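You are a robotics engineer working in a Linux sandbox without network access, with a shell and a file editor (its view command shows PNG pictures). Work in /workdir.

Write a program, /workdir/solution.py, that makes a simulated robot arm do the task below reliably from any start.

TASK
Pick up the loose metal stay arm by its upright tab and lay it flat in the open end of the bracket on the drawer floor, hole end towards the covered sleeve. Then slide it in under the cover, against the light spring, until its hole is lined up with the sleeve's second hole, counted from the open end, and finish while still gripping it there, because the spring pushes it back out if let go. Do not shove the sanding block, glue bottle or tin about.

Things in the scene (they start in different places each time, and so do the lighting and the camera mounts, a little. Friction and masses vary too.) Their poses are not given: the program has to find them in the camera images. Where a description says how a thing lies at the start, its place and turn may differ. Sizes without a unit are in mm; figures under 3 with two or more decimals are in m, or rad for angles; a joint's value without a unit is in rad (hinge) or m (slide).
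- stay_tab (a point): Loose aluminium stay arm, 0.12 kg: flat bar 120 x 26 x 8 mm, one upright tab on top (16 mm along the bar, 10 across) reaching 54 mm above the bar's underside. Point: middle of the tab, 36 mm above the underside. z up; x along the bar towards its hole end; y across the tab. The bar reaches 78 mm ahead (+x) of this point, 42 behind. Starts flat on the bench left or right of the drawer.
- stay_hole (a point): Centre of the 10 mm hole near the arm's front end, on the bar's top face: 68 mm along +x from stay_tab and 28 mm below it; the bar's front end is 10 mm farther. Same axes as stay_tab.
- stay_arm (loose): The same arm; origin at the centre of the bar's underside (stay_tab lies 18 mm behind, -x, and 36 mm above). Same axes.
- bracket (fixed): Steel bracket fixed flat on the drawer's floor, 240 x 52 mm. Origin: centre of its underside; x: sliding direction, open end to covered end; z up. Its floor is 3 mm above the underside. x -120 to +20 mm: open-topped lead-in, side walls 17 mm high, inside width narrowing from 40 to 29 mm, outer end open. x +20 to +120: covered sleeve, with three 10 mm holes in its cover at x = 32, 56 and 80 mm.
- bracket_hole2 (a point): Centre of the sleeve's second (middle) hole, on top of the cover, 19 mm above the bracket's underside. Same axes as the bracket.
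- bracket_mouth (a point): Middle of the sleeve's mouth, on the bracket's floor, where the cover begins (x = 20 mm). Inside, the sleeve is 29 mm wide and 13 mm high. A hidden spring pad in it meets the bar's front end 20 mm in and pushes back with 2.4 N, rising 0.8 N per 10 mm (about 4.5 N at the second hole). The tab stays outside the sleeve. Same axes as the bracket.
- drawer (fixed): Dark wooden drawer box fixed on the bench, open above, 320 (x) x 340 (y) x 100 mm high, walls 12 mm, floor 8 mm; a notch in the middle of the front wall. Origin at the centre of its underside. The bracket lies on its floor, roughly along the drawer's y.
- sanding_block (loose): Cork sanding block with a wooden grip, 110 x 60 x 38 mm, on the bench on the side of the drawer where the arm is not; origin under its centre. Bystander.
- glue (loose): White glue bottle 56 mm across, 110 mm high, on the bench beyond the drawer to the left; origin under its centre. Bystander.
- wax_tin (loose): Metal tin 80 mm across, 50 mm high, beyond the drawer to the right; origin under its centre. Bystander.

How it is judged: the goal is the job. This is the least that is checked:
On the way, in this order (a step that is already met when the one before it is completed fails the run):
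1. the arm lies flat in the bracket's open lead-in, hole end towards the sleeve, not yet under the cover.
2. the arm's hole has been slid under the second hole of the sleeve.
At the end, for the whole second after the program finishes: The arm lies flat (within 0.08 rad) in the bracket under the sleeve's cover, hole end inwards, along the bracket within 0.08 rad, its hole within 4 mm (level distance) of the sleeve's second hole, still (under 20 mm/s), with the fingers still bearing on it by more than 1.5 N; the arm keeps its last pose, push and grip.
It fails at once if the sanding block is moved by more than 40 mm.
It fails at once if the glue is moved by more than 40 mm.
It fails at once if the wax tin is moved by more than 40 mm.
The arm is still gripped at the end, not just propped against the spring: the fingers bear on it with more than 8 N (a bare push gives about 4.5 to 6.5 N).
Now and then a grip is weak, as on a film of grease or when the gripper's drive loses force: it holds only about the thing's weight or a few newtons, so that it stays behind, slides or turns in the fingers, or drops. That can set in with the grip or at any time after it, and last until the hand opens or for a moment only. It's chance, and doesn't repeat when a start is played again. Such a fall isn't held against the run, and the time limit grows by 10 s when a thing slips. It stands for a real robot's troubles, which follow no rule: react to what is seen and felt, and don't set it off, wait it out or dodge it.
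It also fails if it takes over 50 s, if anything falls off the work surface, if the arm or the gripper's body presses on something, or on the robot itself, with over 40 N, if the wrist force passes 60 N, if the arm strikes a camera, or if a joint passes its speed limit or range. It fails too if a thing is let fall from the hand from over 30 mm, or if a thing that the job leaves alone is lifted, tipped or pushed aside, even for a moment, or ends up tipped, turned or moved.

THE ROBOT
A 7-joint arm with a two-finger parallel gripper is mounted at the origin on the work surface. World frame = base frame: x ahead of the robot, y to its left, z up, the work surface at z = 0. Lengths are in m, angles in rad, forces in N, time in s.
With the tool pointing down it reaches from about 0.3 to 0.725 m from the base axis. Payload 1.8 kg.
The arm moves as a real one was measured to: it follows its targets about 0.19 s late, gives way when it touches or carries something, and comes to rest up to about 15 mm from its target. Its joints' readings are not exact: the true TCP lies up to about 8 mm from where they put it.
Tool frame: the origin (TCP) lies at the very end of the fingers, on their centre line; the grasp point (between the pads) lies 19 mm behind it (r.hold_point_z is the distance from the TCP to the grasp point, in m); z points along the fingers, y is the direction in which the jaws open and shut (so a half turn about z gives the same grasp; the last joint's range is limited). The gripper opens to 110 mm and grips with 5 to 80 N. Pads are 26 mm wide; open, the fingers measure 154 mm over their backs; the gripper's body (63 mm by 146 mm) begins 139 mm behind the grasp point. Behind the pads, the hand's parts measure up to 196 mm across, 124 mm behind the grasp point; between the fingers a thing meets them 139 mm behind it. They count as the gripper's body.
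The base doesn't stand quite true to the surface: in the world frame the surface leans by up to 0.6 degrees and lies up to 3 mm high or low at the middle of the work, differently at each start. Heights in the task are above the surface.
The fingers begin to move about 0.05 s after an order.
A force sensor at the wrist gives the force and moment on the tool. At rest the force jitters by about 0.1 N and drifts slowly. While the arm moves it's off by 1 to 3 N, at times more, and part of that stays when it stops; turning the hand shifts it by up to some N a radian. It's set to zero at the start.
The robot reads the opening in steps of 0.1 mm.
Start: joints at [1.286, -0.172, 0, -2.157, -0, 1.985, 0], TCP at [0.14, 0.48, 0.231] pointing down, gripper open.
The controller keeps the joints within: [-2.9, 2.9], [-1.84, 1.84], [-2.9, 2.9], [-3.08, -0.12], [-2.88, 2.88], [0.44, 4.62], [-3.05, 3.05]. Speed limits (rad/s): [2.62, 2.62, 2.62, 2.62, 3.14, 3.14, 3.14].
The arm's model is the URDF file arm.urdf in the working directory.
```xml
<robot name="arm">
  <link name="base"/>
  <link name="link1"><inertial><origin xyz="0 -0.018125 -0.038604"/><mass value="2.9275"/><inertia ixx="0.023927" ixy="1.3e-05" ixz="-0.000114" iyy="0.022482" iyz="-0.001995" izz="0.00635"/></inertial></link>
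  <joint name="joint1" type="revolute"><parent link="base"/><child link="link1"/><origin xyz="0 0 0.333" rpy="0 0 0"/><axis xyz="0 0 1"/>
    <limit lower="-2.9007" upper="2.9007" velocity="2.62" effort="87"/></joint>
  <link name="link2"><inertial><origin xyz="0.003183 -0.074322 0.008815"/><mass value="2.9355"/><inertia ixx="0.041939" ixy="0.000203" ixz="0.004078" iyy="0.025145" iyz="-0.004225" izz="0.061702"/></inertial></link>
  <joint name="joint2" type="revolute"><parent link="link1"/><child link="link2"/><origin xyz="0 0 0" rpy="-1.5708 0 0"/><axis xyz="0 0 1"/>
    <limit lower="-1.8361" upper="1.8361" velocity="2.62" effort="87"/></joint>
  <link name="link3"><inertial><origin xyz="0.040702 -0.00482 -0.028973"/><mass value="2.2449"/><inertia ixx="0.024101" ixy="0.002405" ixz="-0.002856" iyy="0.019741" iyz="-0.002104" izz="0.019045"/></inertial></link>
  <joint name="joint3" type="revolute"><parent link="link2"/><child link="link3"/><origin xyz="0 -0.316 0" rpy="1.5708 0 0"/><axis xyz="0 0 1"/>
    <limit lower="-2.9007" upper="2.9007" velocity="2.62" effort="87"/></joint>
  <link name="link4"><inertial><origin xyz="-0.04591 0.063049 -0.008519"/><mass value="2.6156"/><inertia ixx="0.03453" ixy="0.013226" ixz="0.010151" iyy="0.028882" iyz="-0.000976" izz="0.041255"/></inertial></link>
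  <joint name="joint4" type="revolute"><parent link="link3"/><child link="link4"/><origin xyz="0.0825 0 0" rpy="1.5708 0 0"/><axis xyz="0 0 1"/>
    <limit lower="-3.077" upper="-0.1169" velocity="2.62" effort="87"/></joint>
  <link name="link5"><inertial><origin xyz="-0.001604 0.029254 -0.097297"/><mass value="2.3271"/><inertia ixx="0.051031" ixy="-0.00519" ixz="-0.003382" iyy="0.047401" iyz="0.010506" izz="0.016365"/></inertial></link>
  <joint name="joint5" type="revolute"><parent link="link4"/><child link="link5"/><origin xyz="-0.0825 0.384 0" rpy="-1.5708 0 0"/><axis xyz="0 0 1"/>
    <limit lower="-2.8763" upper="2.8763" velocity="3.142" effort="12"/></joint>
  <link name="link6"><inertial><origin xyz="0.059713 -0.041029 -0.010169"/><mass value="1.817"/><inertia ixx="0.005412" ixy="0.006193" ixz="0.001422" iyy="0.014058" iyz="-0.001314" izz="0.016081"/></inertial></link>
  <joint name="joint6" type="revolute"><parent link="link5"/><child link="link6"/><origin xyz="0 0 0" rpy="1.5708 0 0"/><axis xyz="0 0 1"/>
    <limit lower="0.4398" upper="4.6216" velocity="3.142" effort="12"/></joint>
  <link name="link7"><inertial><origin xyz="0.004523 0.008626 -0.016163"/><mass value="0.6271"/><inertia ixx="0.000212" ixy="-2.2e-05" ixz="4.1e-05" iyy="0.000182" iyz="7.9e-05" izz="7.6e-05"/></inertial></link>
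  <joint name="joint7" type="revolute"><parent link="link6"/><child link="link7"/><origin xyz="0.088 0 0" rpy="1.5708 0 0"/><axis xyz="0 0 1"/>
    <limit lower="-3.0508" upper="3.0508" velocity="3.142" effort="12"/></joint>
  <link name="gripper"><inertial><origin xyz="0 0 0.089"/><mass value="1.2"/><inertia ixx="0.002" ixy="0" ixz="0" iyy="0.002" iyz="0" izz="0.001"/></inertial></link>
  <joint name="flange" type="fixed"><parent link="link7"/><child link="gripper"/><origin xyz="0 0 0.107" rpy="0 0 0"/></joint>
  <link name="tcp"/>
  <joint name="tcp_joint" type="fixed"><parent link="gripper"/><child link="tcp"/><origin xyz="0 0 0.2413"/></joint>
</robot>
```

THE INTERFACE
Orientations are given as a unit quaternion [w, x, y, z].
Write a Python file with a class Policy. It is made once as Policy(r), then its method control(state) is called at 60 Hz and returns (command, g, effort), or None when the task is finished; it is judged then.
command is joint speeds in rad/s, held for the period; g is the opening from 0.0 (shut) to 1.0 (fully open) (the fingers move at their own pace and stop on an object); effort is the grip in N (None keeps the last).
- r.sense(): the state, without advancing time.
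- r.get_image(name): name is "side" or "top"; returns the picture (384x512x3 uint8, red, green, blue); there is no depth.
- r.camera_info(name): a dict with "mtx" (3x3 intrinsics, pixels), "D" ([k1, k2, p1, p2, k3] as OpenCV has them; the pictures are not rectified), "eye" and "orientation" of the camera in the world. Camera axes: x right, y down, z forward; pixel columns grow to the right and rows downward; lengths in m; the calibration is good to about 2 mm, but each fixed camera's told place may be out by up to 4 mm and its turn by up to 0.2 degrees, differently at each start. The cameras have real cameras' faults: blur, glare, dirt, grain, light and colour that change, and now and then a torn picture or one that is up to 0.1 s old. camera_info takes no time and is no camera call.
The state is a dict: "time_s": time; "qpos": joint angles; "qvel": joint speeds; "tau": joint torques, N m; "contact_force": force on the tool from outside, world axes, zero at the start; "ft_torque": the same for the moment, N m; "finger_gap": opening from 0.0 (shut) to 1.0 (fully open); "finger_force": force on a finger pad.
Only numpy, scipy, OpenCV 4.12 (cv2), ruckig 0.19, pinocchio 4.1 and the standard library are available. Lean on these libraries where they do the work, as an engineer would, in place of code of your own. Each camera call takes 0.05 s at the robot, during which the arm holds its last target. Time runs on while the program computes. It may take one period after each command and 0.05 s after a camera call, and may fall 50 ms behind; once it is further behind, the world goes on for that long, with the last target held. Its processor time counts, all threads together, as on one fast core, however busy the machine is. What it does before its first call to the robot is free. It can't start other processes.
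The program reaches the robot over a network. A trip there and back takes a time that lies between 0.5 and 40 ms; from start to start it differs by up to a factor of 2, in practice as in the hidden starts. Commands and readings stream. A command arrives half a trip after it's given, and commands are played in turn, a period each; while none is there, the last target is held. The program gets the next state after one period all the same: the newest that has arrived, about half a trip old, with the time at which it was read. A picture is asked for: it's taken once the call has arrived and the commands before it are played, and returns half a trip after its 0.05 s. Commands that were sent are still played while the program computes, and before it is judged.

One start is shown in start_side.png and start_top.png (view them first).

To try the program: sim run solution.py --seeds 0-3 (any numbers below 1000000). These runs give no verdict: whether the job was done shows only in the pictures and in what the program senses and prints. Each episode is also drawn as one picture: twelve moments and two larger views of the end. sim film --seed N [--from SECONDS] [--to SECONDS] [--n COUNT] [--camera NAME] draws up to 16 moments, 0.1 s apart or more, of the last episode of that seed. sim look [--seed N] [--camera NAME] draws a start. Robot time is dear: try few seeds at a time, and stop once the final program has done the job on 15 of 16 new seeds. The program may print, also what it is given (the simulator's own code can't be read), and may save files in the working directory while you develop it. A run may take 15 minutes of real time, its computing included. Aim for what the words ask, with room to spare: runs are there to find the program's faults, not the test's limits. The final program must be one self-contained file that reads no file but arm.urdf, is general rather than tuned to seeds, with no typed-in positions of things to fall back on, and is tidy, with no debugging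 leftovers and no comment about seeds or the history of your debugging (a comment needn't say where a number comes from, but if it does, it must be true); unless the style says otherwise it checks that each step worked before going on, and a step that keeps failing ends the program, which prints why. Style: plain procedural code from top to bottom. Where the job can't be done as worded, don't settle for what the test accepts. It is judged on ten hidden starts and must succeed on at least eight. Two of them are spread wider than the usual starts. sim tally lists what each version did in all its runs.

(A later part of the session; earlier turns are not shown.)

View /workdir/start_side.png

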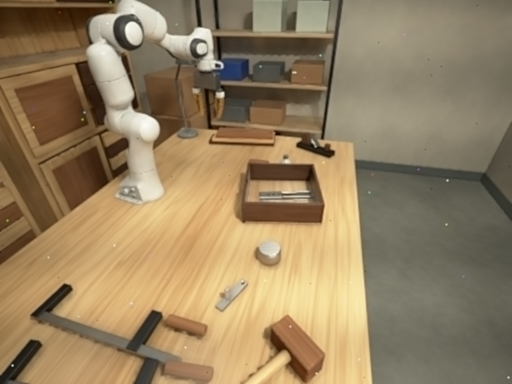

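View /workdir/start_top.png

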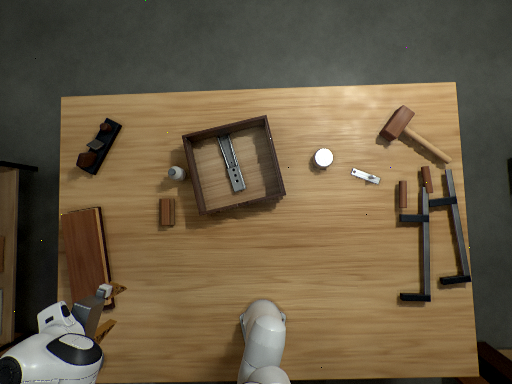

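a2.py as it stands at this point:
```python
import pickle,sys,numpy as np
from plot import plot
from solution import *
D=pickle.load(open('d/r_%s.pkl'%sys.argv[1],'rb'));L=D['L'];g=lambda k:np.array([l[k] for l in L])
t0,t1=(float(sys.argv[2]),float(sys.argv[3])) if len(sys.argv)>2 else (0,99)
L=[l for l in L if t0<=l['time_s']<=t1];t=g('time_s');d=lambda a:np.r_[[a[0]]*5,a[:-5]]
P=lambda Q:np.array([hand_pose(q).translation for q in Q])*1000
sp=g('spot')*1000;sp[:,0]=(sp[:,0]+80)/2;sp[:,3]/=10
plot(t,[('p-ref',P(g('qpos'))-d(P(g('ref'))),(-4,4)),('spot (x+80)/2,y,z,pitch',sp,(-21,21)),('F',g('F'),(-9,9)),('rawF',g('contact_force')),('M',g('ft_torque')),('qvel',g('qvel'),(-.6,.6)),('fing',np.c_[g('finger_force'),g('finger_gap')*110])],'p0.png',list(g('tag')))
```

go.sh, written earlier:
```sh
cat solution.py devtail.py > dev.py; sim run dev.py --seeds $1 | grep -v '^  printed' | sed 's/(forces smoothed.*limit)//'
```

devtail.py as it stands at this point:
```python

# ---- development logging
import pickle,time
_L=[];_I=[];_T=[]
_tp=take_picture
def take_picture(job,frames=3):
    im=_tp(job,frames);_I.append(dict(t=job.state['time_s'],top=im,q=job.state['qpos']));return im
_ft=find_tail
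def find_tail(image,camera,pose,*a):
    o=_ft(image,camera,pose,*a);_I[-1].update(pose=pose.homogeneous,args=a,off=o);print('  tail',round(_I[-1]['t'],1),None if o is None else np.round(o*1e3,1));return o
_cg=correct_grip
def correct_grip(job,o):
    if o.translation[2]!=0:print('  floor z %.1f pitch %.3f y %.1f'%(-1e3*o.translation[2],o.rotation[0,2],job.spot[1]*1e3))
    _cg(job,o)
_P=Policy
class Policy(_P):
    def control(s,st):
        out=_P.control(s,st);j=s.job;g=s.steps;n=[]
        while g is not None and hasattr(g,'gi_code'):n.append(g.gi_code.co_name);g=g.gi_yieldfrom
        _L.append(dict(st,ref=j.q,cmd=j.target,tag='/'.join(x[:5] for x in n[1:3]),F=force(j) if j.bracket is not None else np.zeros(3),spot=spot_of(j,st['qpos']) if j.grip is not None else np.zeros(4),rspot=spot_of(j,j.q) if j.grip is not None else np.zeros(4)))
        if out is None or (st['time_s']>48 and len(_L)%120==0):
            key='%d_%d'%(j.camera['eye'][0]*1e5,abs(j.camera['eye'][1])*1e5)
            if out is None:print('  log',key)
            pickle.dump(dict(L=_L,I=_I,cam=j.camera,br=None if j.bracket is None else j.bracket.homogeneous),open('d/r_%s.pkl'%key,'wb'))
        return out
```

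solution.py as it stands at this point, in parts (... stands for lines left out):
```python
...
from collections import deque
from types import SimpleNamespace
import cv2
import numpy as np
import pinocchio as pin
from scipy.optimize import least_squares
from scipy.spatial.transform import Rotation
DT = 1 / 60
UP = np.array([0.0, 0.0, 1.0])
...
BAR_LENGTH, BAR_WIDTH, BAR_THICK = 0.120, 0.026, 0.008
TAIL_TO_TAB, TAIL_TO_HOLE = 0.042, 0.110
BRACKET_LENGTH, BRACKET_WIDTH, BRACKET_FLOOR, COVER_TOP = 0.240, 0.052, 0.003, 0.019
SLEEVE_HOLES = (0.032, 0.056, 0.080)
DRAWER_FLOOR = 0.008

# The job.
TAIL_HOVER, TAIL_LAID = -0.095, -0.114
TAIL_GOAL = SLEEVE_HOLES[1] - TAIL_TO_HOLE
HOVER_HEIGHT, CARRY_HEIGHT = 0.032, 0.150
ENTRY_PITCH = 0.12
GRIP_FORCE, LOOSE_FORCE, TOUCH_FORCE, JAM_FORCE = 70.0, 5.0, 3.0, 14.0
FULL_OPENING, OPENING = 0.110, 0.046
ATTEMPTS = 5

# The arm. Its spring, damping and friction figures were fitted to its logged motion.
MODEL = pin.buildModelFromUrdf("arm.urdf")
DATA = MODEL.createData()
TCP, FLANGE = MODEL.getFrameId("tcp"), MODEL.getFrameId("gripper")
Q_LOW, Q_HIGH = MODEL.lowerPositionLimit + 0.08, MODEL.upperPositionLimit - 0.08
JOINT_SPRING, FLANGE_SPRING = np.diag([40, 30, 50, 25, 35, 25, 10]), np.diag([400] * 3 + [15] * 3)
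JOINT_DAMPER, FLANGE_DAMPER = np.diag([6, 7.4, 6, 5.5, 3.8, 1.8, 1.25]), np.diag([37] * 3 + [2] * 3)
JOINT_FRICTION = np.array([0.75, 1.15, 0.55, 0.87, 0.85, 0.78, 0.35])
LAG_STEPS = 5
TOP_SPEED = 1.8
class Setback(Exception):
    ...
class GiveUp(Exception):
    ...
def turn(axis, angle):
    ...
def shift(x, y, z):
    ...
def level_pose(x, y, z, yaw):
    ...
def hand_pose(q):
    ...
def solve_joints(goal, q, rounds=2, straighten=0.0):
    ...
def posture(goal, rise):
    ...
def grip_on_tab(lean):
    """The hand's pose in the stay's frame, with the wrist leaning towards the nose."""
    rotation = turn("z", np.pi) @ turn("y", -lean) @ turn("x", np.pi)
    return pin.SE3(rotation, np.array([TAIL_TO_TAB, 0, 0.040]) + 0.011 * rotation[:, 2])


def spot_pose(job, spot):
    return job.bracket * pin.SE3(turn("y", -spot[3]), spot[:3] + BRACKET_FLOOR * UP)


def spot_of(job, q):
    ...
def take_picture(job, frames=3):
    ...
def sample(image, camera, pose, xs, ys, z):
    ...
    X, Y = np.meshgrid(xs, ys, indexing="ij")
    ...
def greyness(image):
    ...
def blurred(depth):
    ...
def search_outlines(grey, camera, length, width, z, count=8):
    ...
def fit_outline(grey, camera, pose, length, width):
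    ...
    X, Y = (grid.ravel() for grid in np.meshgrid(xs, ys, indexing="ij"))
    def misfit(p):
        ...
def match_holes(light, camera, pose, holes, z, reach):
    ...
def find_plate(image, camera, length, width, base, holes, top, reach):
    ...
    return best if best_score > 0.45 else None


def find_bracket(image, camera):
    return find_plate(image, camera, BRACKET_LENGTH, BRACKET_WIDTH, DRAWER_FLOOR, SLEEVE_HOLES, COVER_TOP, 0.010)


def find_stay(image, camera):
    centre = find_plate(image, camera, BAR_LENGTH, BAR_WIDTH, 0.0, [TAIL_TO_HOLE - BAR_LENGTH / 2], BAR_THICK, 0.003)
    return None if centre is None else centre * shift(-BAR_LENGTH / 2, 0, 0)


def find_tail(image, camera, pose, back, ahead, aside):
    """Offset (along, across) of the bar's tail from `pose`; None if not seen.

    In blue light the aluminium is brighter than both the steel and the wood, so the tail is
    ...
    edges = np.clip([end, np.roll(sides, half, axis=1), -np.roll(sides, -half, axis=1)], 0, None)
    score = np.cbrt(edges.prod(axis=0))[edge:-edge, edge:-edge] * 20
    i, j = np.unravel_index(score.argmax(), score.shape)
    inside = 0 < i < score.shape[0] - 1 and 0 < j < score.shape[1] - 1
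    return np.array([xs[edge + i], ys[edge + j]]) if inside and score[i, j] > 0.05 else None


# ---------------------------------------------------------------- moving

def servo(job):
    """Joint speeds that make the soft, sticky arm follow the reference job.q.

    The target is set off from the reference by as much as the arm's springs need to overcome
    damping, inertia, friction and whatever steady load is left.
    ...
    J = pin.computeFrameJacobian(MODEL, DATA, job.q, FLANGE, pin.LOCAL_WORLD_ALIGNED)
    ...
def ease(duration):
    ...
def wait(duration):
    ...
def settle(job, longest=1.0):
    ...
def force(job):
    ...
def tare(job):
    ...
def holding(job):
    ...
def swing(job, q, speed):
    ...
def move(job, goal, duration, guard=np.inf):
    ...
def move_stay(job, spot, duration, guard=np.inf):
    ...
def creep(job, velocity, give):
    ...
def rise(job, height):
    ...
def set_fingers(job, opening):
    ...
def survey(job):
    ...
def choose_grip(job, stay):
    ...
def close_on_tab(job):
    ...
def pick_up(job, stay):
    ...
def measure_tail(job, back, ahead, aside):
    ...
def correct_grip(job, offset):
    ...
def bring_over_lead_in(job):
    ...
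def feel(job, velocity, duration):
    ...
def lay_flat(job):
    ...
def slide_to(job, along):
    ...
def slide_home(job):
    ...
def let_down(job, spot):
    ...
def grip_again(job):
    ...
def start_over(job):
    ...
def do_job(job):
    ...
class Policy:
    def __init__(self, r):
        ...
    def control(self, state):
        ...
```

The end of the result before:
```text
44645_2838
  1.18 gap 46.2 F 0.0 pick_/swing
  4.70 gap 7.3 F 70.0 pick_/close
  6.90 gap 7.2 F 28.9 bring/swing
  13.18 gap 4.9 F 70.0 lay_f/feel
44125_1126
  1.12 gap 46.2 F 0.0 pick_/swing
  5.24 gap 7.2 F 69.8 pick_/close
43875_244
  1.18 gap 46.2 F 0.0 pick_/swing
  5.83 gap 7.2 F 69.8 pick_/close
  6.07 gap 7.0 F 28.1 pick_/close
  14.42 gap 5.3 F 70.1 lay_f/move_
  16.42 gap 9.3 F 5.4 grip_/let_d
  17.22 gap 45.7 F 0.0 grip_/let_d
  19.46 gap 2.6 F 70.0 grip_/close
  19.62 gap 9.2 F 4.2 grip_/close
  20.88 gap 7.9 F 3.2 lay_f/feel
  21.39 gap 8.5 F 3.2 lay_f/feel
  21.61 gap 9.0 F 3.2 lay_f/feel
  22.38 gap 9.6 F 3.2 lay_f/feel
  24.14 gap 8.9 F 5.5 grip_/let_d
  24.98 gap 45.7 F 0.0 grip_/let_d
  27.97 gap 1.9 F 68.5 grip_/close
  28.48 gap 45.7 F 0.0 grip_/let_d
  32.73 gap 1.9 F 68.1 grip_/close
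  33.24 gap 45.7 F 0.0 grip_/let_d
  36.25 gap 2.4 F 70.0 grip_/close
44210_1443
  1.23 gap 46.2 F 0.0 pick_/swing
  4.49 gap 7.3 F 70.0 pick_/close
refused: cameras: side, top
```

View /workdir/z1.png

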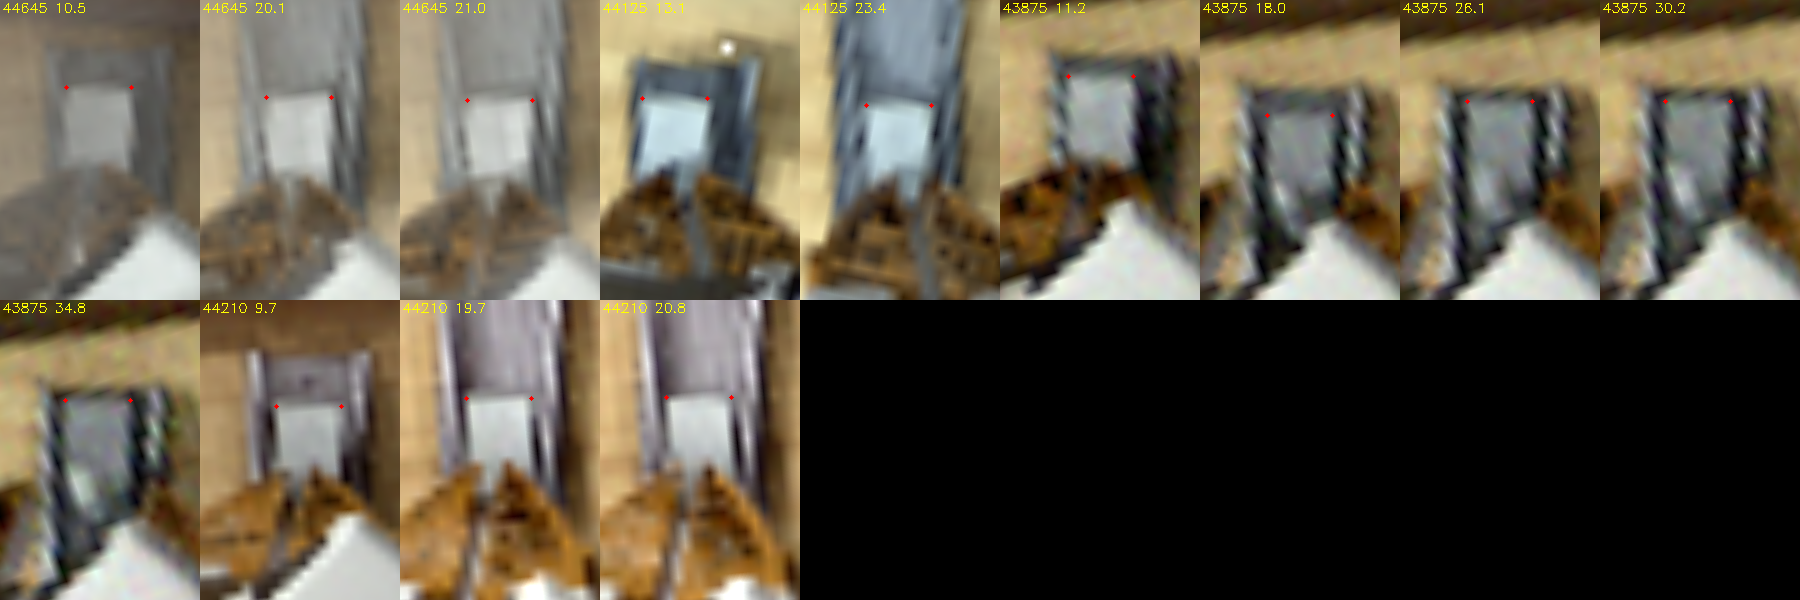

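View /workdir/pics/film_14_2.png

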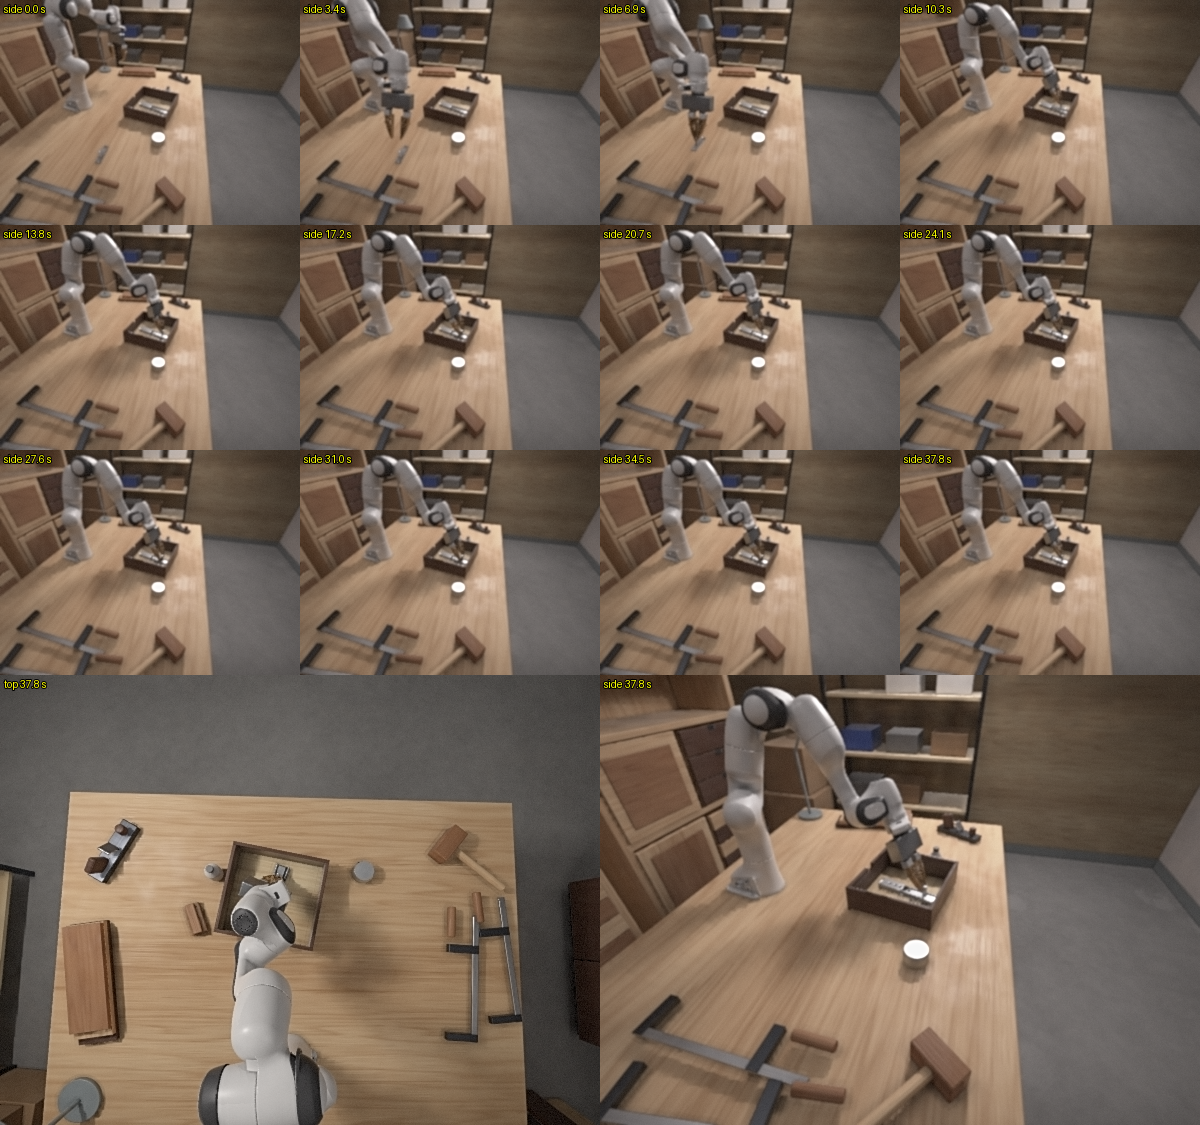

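```bash
cd /workdir; cp solution.py exp2.py; cat >> exp2.py <<'E'
def do_job(job):
    stay=yield from survey(job)
    job.opening=0;yield from wait(.8);print('empty',job.state['finger_gap']*110,job.state['finger_force'])
    job.opening=OPENING
    yield from swing(job,choose_grip(job,stay),1.3)
    yield from move(job,stay*job.grip,1.3)
    for dz in(0,-8,8):
        for dx in(0,-6,-12,6,12):
            yield from move(job,stay*shift(dx*1e-3,0,dz*1e-3)*job.grip,.35);yield from wait(.15)
            o=[]
            for f in(35,70):
                job.opening=0;job.effort=f;yield from wait(.35);o+=['%.1f/%.0f'%(job.state['finger_gap']*110,job.state['finger_force'])]
            print(dx,dz,o);job.opening=.03;yield from wait(.25)
E
sim run exp2.py --seeds 2; python3 a2.py 44210_1443 9 30
```

View /workdir/p0.png

```text
seed 2: ran (28.44 s, 0.73 s of it while the program computed)
  peaks (forces smoothed over 0.04 s; joint_speed as a share of its limit): {'wrist_N': 2.12, 'joint_speed': 0.43}
  printed:
    empty 0.43004524886877826 0.0
    0 0 ['7.6/35', '7.2/70']
    -6 0 ['7.7/35', '7.3/70']
    -12 0 ['7.7/35', '7.2/70']
    6 0 ['6.0/26', '7.9/10']
    12 0 ['0.7/28', '0.7/28']
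    0 -8 ['7.0/35', '5.0/70']
    -6 -8 ['7.5/35', '5.9/70']
    -12 -8 ['7.3/35', '5.7/70']
    6 -8 ['5.4/35', '2.0/70']
    12 -8 ['0.6/23', '0.6/24']
    0 8 ['5.3/35', '1.7/70']
    -6 8 ['6.0/35', '3.3/70']
    -12 8 ['5.7/35', '2.6/70']
    6 8 ['3.2/35', '1.1/47']
    12 8 ['0.4/17', '0.4/17']
seed 2 drawn, picture: /workdir/pics/film_15_2.png
1 run
```

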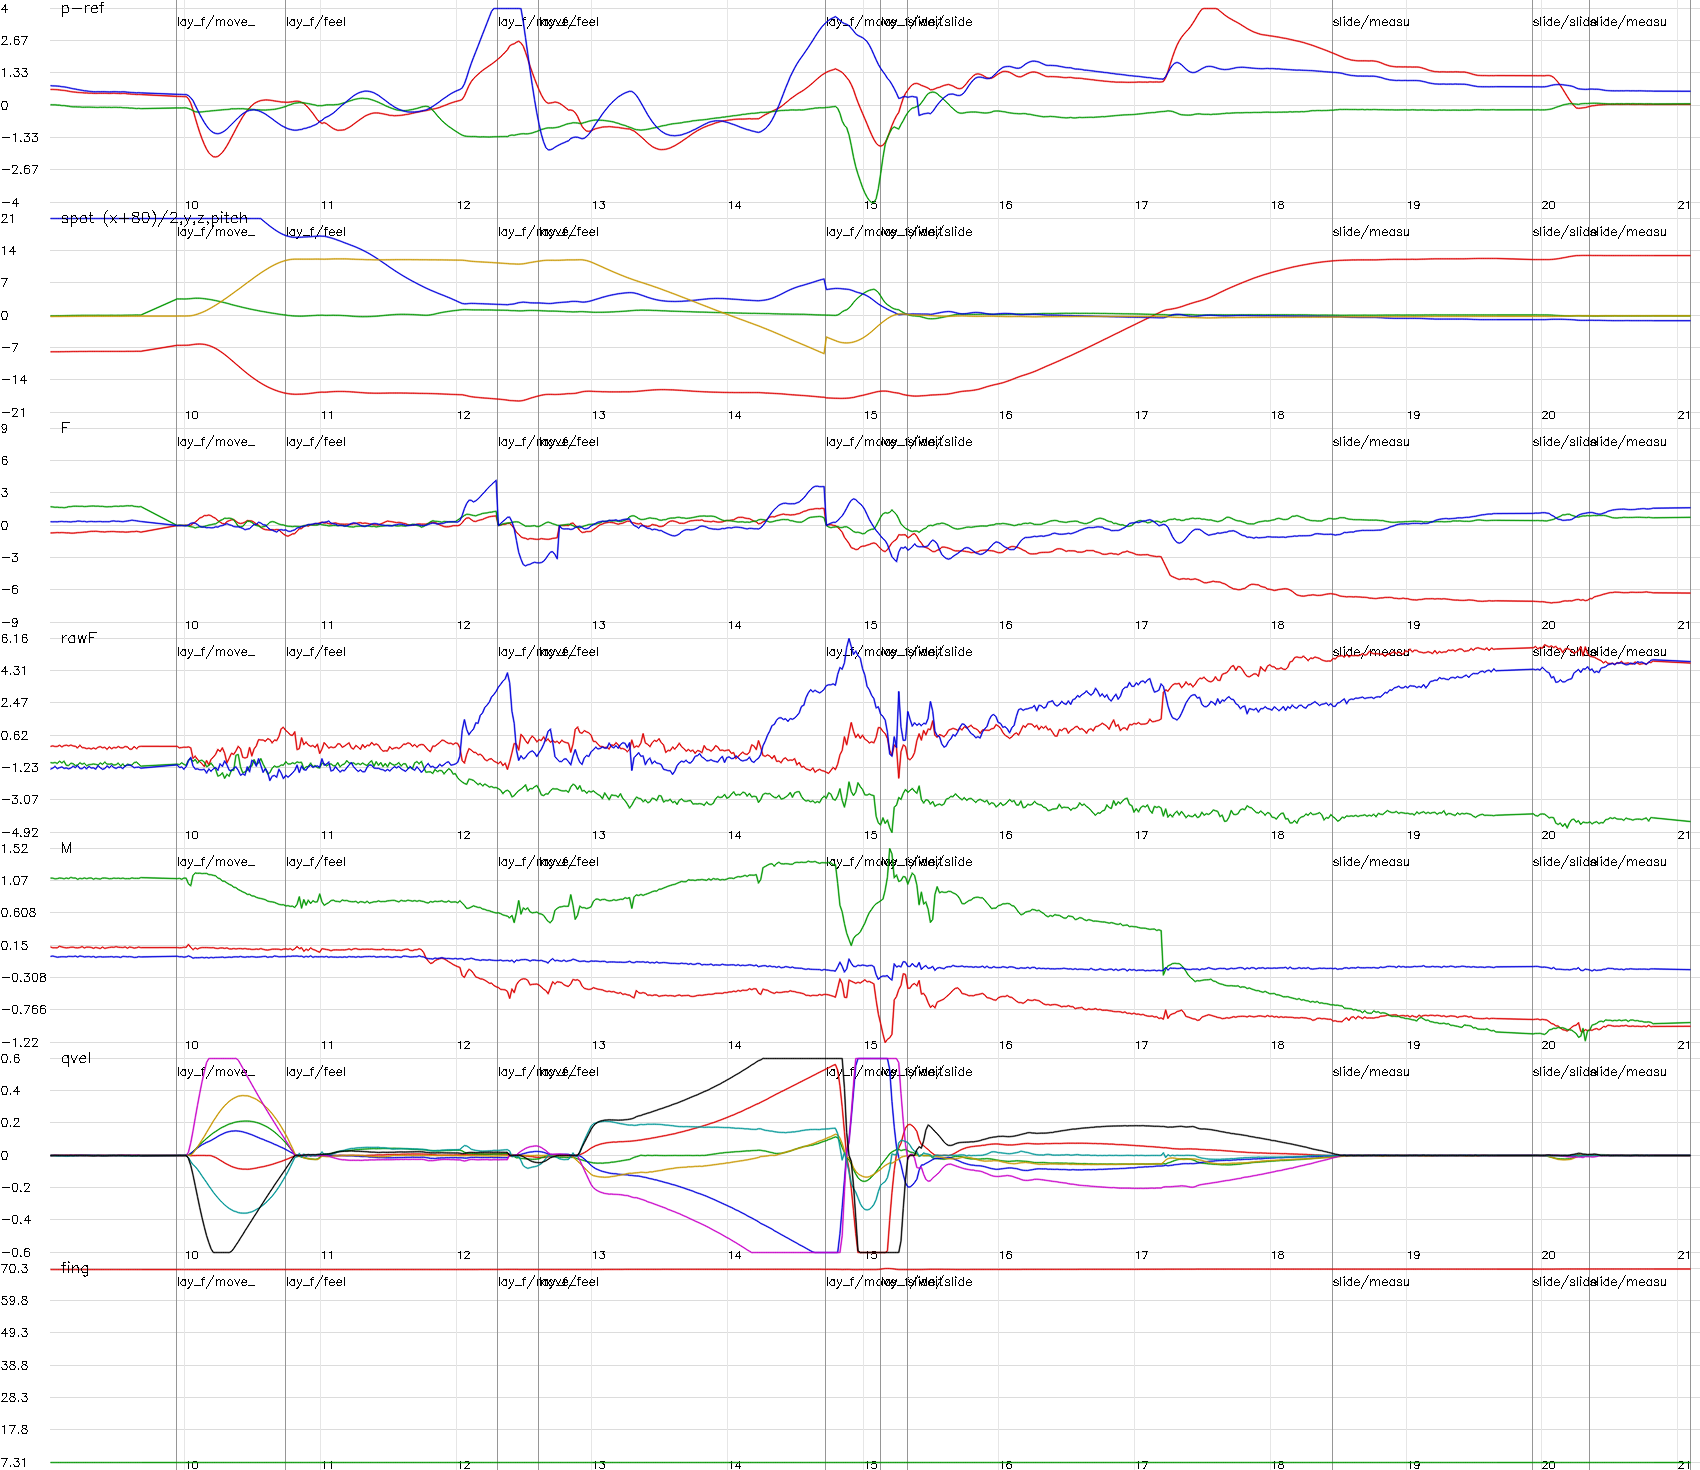

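```bash
cd /workdir; python3 - <<'E'
s=open('solution.py').read()
a=s.index('# ---------------------------------------------------------------- moving')
s=s[:a]+'''# ---------------------------------------------------------------- moving and feeling

def servo(job):
    """Joint speeds that make the soft, sticky arm follow the reference job.q.

    The target is set off from the reference by as much as the arm's springs need to overcome
    damping, inertia, friction and whatever steady load is left.
    """
    speed = (job.q - job.trail[-1]) / DT
    acceleration = (speed - (job.trail[-1] - job.trail[-2]) / DT) / DT
    job.trail.append(job.q)
    error = job.trail[0] - job.state["qpos"]
    J = pin.computeFrameJacobian(MODEL, DATA, job.q, FLANGE, pin.LOCAL_WORLD_ALIGNED)
    spring, damper = JOINT_SPRING + J.T @ FLANGE_SPRING @ J, JOINT_DAMPER + J.T @ FLANGE_DAMPER @ J
    if abs(speed).max() < 0.5:
        job.load += 3.0 * DT * spring @ np.clip(error, -0.008, 0.008)
    torque = damper @ speed + pin.crba(MODEL, DATA, job.q) @ np.clip(acceleration, -2, 2) + job.load
    torque += 0.9 * JOINT_FRICTION * np.tanh((0.4 * speed + error) / 0.0007)
    aim = np.clip(job.q + 0.5 * error + np.linalg.solve(spring, torque), Q_LOW - 0.05, Q_HIGH + 0.05)
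    limit = np.minimum(TOP_SPEED, abs(speed) + 0.8)
    command = np.clip((aim - job.target) / DT, -limit, limit)
    job.target = job.target + command * DT
    return command


def ease(duration):
    u = np.linspace(0, 1, max(2, round(duration / DT)) + 1)[1:]
    return u * u * (3 - 2 * u)


def wait(duration):
    for _ in range(round(duration / DT)):
        yield


def settle(job):
    """Wait, briefly, until the hand is at its reference and still."""
    yield from wait(0.2)
    for _ in range(30):
        miss = np.linalg.norm(hand_pose(job.state["qpos"]).translation - hand_pose(job.q).translation)
        if miss < 0.001 and abs(job.state["qvel"]).max() < 0.015:
            return
        yield


def wrist_force(job):
    return np.mean(job.forces, axis=0)


def force_on_stay(job):
    """The force on the stay since it last hung free, in the bracket's axes."""
    return (wrist_force(job) - job.free_force) @ job.bracket.rotation


def holding(job):
    gap = job.state["finger_gap"] * FULL_OPENING
    return gap < 0.014 and (gap > 0.003 or job.state["finger_force"] > 1.0)


def gripping_firmly(job):
    return holding(job) and job.state["finger_force"] > 0.75 * GRIP_FORCE


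def swing(job, q, speed):
    """Move in joint space, without letting the hand sag on the way."""
    start = job.q
    heights = [hand_pose(end).translation[2] for end in (start, q)]
    for u in ease(0.3 + 1.5 * abs(q - start).max() / speed):
        between = start + (q - start) * u
        hand = hand_pose(between)
        job.q = solve_joints(shift(0, 0, np.interp(u, [0, 1], heights) - hand.translation[2]) * hand, between, 3)
        yield


def move(job, goal, duration, guard=np.inf, needs_grip=False):
    """Move the hand in a straight line. False if stopped by a force over `guard` or by a failing grip."""
    start, start_force = hand_pose(job.q), wrist_force(job)
    spin = pin.log3(goal.rotation @ start.rotation.T)
    joint_travel = abs(solve_joints(goal, job.q, 8) - job.q).max()
    for u in ease(max(duration, 2.2 * joint_travel)):
        position = start.translation + (goal.translation - start.translation) * u
        job.q = solve_joints(pin.SE3(pin.exp3(spin * u) @ start.rotation, position), job.q)
        yield
        if np.linalg.norm(wrist_force(job) - start_force) > guard:
            yield from move(job, hand_pose(job.state["qpos"]), 0.2)
            return False
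        if needs_grip and not gripping_firmly(job):
            return False
    return True


def move_stay(job, spot, duration, guard=np.inf):
    return (yield from move(job, spot_pose(job, spot) * job.grip, duration, guard))


def creep(job, velocity, give):
    """One period of slow motion of job.spot, giving way to force along the axes where `give` is 1."""
    pushed = force_on_stay(job)
    yielding = np.clip(0.003 * (pushed - np.clip(pushed, -1.2, 1.2)), -0.012, 0.012) * give
    step = (np.array(velocity) + np.r_[yielding, 0]) * DT
    joint_step = solve_joints(spot_pose(job, job.spot + step) * job.grip, job.q) - job.q
    share = 1 / max(1, abs(joint_step).max() / (0.45 * DT))
    job.spot, job.q = job.spot + share * step, job.q + share * joint_step
    yield


def rise(job, needs_grip=False):
    """Go straight up to carrying height."""
    hand = hand_pose(job.q)
    way = max(0, CARRY_HEIGHT + job.grip.translation[2] - hand.translation[2])
    return (yield from move(job, shift(0, 0, way) * hand, 0.3 + 5 * way, needs_grip=needs_grip))


def open_fingers(job):
    job.opening = OPENING
    yield from wait(0.4)


def close_fingers(job):
    yield from settle(job)
    job.opening, job.effort = 0.0, GRIP_FORCE
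    yield from wait(0.55)
    if not holding(job):
        raise Setback("the fingers did not close on the tab")


def let_down(job, pose):
    """Lower the stay to `pose` and let go. A loose grip at the end lets it turn flat as it lands."""
    goal = pose * job.grip
    for effort, guard in ((GRIP_FORCE, 5), (LOOSE_FORCE, 9)):
        job.effort = effort
        way = np.linalg.norm(goal.translation - hand_pose(job.q).translation)
        if not holding(job) or (yield from move(job, goal, 0.3 + 15 * way, guard)):
            break
    yield from open_fingers(job)


# ---------------------------------------------------------------- the steps of the job

def survey(job):
    """Find the stay, and the first time the bracket too, with the arm out of the picture."""
    for frames in (3, 5, 7):
        image = take_picture(job, frames)
        if job.bracket is None:
            job.bracket = find_bracket(image, job.camera)
        if job.bracket is not None:
            stay = find_stay(image, job.camera, job.bracket)
            if stay is not None:
                return stay
        yield from wait(0.3)
    raise GiveUp("cannot see the " + ("bracket" if job.bracket is None else "stay arm lying flat"))


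def choose_grip(job, stay):
    """Set the lean that shows the tail to the camera, or the nearest in reach; return the joints above the stay."""
    sight = job.bracket.actInv(job.camera["eye"]) - [TAIL_HOVER, 0, 0]
    for lean in np.arange(np.arctan2(sight[0], sight[2]) + 0.27, 0.1, -0.04):
        job.grip = grip_on_tab(lean)
        q = posture(stay * job.grip, CARRY_HEIGHT - 0.03)
        if q is not None:
            return q
    raise GiveUp("the stay arm is out of reach")


def pick_up(job, stay):
    job.opening = OPENING
    yield from swing(job, choose_grip(job, stay), 1.3)
    if not (yield from move(job, stay * job.grip, 1.3, guard=12)):
        raise Setback("the fingers met something on the way down")
    for _ in range(3):
        yield from close_fingers(job)
        if (yield from rise(job, needs_grip=True)):
            return
        if not holding(job):
            break
        report(job, "the grip went weak on lifting")
        yield from let_down(job, stay)
        yield from move(job, stay * job.grip, 0.2, guard=12)
    raise Setback("the stay arm stayed behind")


def measure_tail(job, back, ahead, aside):
    """How far the tail is seen from where the hand is thought to hold it; None if not seen."""
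    for _ in range(3):
        image = take_picture(job, 5)
        yield
        offset = find_tail(image, job.camera, hand_pose(job.state["qpos"]) * job.grip.inverse(), back, ahead, aside)
        if offset is not None:
            return offset
        yield from wait(0.2)
    return None


def correct_grip(job, offset):
    job.grip = offset.inverse() * job.grip


def bring_over_lead_in(job):
    """Carry the stay to just above the lead-in, and see where it really is."""
    hover = [TAIL_HOVER, 0, HOVER_HEIGHT, 0]
    pose = spot_pose(job, hover)
    q = posture(pose * job.grip, CARRY_HEIGHT - pose.translation[2])
    if q is None:
        raise GiveUp("the bracket is out of reach")
    yield from swing(job, q, 1.1)
    if not holding(job):
        raise Setback("the stay arm was dropped")
    if not (yield from move_stay(job, hover, 1.2, guard=7)):
        raise Setback("the stay arm hangs askew")
    yield from settle(job)
    offset = yield from measure_tail(job, 0.022, 0.018, 0.018)
    if offset is None:
        raise Setback("the stay arm is not where the hand should hold it")
    # Along the bar, the offset is as likely to be the tab's in the fingers as the hand's own.
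    job.fresh_grip = shift(offset[0] / 2, offset[1], 0).inverse() * job.grip
    correct_grip(job, shift(*offset, 0))


def feel_floor(job, velocity):
    """Creep until the floor bears on the stay; return the spot at which the touch began."""
    touch = spot_of(job, job.state["qpos"])
    for step in range(round(3.5 / DT)):
        yield from creep(job, np.array(velocity) * min(1, (step + 1) / 10), [0, 1, 0])
        _, aside, up = force_on_stay(job)
        bearing = up - 0.5 * max(0, abs(aside) - 1)
        if bearing < TOUCH_FORCE / 2:
            touch = spot_of(job, job.state["qpos"])
        elif bearing > TOUCH_FORCE and step > 10:
            return touch
        if job.spot[2] < 0.001 and not gripping_firmly(job):
            raise Setback("the grip is weak")
        if job.spot[2] < -0.016 or job.spot[3] < -0.12:
            break
    raise Setback("the lead-in's floor was not felt")


def lay_flat(job):
    """Lower the tail into the wide end, so that the walls guide the rest, then lower the nose."""
    job.spot = np.array([TAIL_LAID, 0, 0.018, ENTRY_PITCH])
    yield from move_stay(job, job.spot, 0.8, guard=7)
    yield from wait(0.2)
    job.free_force = wrist_force(job)
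    tail = yield from feel_floor(job, [0, 0, -0.016, 0])
    job.spot[2] = tail[2] + 0.002
    yield from move_stay(job, job.spot, 0.3)
    nose = yield from feel_floor(job, [0, 0, 0, -0.11])
    pitch = nose[3] + (nose[2] - tail[2]) / BAR_LENGTH
    if abs(pitch) > 0.065 or abs(tail[2]) > 0.012 or not gripping_firmly(job):
        raise Setback(f"the stay arm has moved in the fingers ({pitch:+.2f} rad, {1000 * tail[2]:+.0f} mm)")
    correct_grip(job, pin.SE3(turn("y", pitch), -tail[2] * UP))
    job.spot[2:] = 0
    yield from move_stay(job, job.spot, 0.4)
    yield from wait(0.2)


def slide_to_goal(job):
    start = job.spot[0]
    for u in np.r_[ease(0.4 + abs(TAIL_GOAL - start) / 0.024), np.ones(90)]:
        speed = np.clip((start + (TAIL_GOAL - start) * u - job.spot[0]) / DT, -0.04, 0.04)
        yield from creep(job, [speed, 0, 0, 0], [0, 1, 1])
        if not gripping_firmly(job):
            raise Setback("the grip gave way while sliding")
        if force_on_stay(job)[0] < -JAM_FORCE:
            raise Setback("the stay arm jammed")
        arrived = abs(spot_of(job, job.state["qpos"])[0] - TAIL_GOAL) < 0.0006
        if u == 1 and arrived and abs(job.state["qvel"]).max() < 0.02:
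            return


def slide_home(job):
    """Slide in, until the camera sees the tail where it is when the holes line up; return what is left."""
    slipped = 0.0
    for _ in range(4):
        yield from slide_to_goal(job)
        offset = yield from measure_tail(job, 0.030, 0.010, 0.005)
        if offset is None:
            break
        slipped += offset[0]
        if abs(slipped) > 0.008 or not gripping_firmly(job):
            raise Setback("the grip gave way to the spring")
        miss = spot_of(job, job.state["qpos"])[0] + offset[0] - TAIL_GOAL
        if abs(miss) < 0.0012:
            return miss
        correct_grip(job, shift(offset[0], 0, 0))
        job.spot[0] += offset[0]
    raise Setback("the holes were not seen to line up")


def grip_again(job):
    """Let go of the stay in the lead-in, clear of the spring, and take a fresh grip on its tab."""
    spot = np.array([TAIL_LAID, job.spot[1], 0, 0])
    if not holding(job):
        yield from open_fingers(job)
    if job.spot[0] > TAIL_LAID + 0.002:
        yield from move_stay(job, spot, 1.2, guard=JAM_FORCE)
    job.spot = spot
    yield from let_down(job, spot_pose(job, spot))
    job.grip = job.fresh_grip
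    yield from move_stay(job, spot, 0.4, guard=JAM_FORCE)
    yield from wait(0.3)
    offset = yield from measure_tail(job, 0.025, 0.050, 0.008)
    if offset is None:
        job.in_lead_in = False
        raise Setback("the stay arm is not seen in the lead-in")
    job.spot = spot + [offset[0], 0, 0, 0]
    yield from move_stay(job, job.spot, 0.3 + 15 * abs(offset[0]), guard=JAM_FORCE)
    yield from close_fingers(job)
    yield from move_stay(job, spot + [0, 0, 0.001, 0], 0.2 + 20 * abs(offset[0]), guard=JAM_FORCE)


def start_over(job):
    """Put down what is held, beside the bracket, and take the arm out of the picture."""
    if holding(job):
        along, across = spot_of(job, job.q)[:2]
        yield from move_stay(job, [along, across, 0.06, 0], 0.6)
        yield from move_stay(job, [TAIL_HOVER, 0.065, 0.06, 0], 0.7)
        yield from let_down(job, spot_pose(job, [TAIL_HOVER, 0.065, -BRACKET_FLOOR, 0]))
    yield from open_fingers(job)
    yield from rise(job)
    away = job.home.copy()
    if job.q[0] < -0.3:
        away[0] = -away[0]
    yield from swing(job, away, 1.3)
    yield from wait(0.2)


def report(job, text):
    print(f"{job.state['time_s']:5.1f} s: {text}.")


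def do_job(job):
    for attempt in range(ATTEMPTS):
        try:
            if job.in_lead_in:
                yield from grip_again(job)
            else:
                if attempt > 0:
                    yield from start_over(job)
                stay = yield from survey(job)
                yield from pick_up(job, stay)
                yield from bring_over_lead_in(job)
                job.in_lead_in = True
            yield from lay_flat(job)
            miss = yield from slide_home(job)
            report(job, f"done, the hole is seen {1000 * miss:+.1f} mm from the sleeve's second hole")
            return
        except Setback as setback:
            report(job, setback)
        except GiveUp as reason:
            report(job, f"stopping, {reason}")
            return
    report(job, f"stopping, {ATTEMPTS} attempts have failed")


class Policy:
    def __init__(self, r):
        state = r.sense()
        q = np.array(state["qpos"])
        self.job = SimpleNamespace(
            robot=r, camera=r.camera_info("top"), state=state, home=q,
            q=q, target=q, trail=deque([q] * (LAG_STEPS + 1), LAG_STEPS + 1), load=np.zeros(7),
            forces=deque([state["contact_force"]], 4), free_force=np.zeros(3),
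            opening=FULL_OPENING, effort=GRIP_FORCE,
            bracket=None, grip=None, fresh_grip=None, spot=None, in_lead_in=False)
        self.steps = do_job(self.job)

    def control(self, state):
        job = self.job
        job.state = state
        job.forces.append(state["contact_force"])
        if next(self.steps, "finished") == "finished":
            return None
        return servo(job), job.opening / FULL_OPENING, job.effort
'''
s=s.replace('''def find_stay(image, camera):
    centre = find_plate(image, camera, BAR_LENGTH, BAR_WIDTH, 0.0, [TAIL_TO_HOLE - BAR_LENGTH / 2], BAR_THICK, 0.003)
    return None if centre is None else centre * shift(-BAR_LENGTH / 2, 0, 0)
''','''def find_stay(image, camera, bracket):
    """The stay's pose on the bench or, if it is close to the bracket, on the drawer's floor."""
    centre = find_plate(image, camera, BAR_LENGTH, BAR_WIDTH, 0.0, [TAIL_TO_HOLE - BAR_LENGTH / 2], BAR_THICK, 0.003)
    if centre is None:
        return None
    if abs(bracket.actInv(centre.translation)[:2]).max() < 0.14:
        sight = camera["eye"] - centre.translation
        centre = shift(*(sight * DRAWER_FLOOR / sight[2])) * centre
    return centre * shift(-BAR_LENGTH / 2, 0, 0)
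''')
s=s.replace('spot[:3] + BRACKET_FLOOR * UP)','np.array(spot[:3]) + BRACKET_FLOOR * UP)').replace("= 70.0, 5.0, 3.0, 14.0","= 60.0, 5.0, 2.8, 14.0").replace("[TAIL_TO_TAB, 0, 0.040]","[TAIL_TO_TAB, 0, 0.039]")
open('solution.py','w').write(s)
d=open('devtail.py').read().replace("force(j)","force_on_stay(j)")
d=d.replace("            if out is None:print('  log',key)","            if out is None:print('  log',key,_onset(j))")
d+='''
def _onset(j):
    idx=[i for i,l in enumerate(_L) if l['tag'].startswith('slide')]
    if not idx:return ''
    k=idx[-1]
    while k-1 in idx:k-=1
    S=_L[k:idx[-1]+1];F=np.array([l['F'][0] for l in S]);x=np.array([spot_of(j,l['qpos'])[0] for l in S])
    d=F[5:]-F[:-5];d[(x[5:]<-.095)|(x[5:]>-.066)]=0;i=d.argmin()
    return 'spring onset->end %.1f mm (26) step %.1f N; end F %s gap %.1f'%((x[-1]-x[i+1])*1e3,d[i],np.round(S[-1]['F'],1),S[-1]['finger_gap']*110)
'''
open('devtail.py','w').write(d)
E
sh go.sh 2-7
```

```text
seed 2: ran (20.35 s, 0.56 s of it while the program computed)
  peaks : {'wrist_N': 4.73, 'joint_speed': 0.44}
      tail 9.1 [-2.5  1. ]
      floor z 5.1 pitch -0.016 y 1.7
      tail 18.0 [-2.5 -2. ]
      tail 18.8 [ 0. -2.]
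     19.1 s: done, the hole is seen +0.2 mm from the sleeve's second hole.
      log 43875_244 spring onset->end 26.1 mm (26) step -1.7 N; end F [-4.4  0.6  0.7] gap 7.3
seed 3: ran (20.04 s, 0.57 s of it while the program computed)
  peaks : {'wrist_N': 4.54, 'joint_speed': 0.43}
      tail 8.6 [3. 3.]
      floor z 2.5 pitch -0.021 y 0.7
      tail 17.7 [-1.5 -0.5]
      tail 18.5 [-1.  -0.5]
     18.7 s: done, the hole is seen -0.9 mm from the sleeve's second hole.
      log 44210_1443 spring onset->end 24.4 mm (26) step -1.7 N; end F [-4.5  0.8  1.1] gap 7.5
seed 4: ran (22.57 s, 0.62 s of it while the program computed)
  peaks : {'wrist_N': 4.6, 'joint_speed': 0.37}
      tail 10.5 [7. 4.]
      floor z 2.3 pitch -0.027 y 3.8
      tail 20.2 [-1.  -0.5]
      tail 21.0 [ 0.  -0.5]
     21.3 s: done, the hole is seen +0.4 mm from the sleeve's second hole.
      log 43902_2259 spring onset->end 26.8 mm (26) step -1.9 N; end F [-4.2  0.5  0.2] gap 7.5
seed 5: ran (21.38 s, 0.59 s of it while the program computed)
  peaks : {'wrist_N': 4.51, 'joint_speed': 0.43}
      tail 9.8 [3.5 1. ]
      floor z 4.8 pitch -0.024 y 2.6
      tail 19.1 [-1.5 -1. ]
      tail 19.8 [ 0.  -0.5]
     20.1 s: done, the hole is seen -0.0 mm from the sleeve's second hole.
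      log 44035_976 spring onset->end 26.7 mm (26) step -2.2 N; end F [-4.   0.1  0.9] gap 7.3
seed 6: ran (19.47 s, 0.67 s of it while the program computed)
  peaks : {'wrist_N': 4.5, 'joint_speed': 0.43}
      tail 9.1 [2.5 1.5]
      floor z 0.6 pitch -0.008 y 0.0
      tail 17.9 [1.5 0.5]
     18.2 s: done, the hole is seen +1.1 mm from the sleeve's second hole.
      log 47677_2802 spring onset->end 25.7 mm (26) step -1.8 N; end F [-4.8 -0.5  1.2] gap 7.5
seed 7: ran (23.03 s, 0.58 s of it while the program computed)
  peaks : {'wrist_N': 4.62, 'joint_speed': 0.38}
      tail 12.1 [8.5 0. ]
      floor z 0.1 pitch -0.034 y 2.5
      tail 21.5 [1.  0.5]
     21.7 s: done, the hole is seen +0.5 mm from the sleeve's second hole.
      log 42291_3000 spring onset->end 26.1 mm (26) step -1.9 N; end F [-4.2  0.1  1.2] gap 7.6
seed 2 drawn, picture: /workdir/pics/film_21_2.png
seed 3 drawn, picture: /workdir/pics/film_21_3.png
seed 4 drawn, picture: /workdir/pics/film_21_4.png
seed 5 drawn, picture: /workdir/pics/film_21_5.png
seed 6 drawn, picture: /workdir/pics/film_21_6.png
seed 7 drawn, picture: /workdir/pics/film_21_7.png
6 run
```

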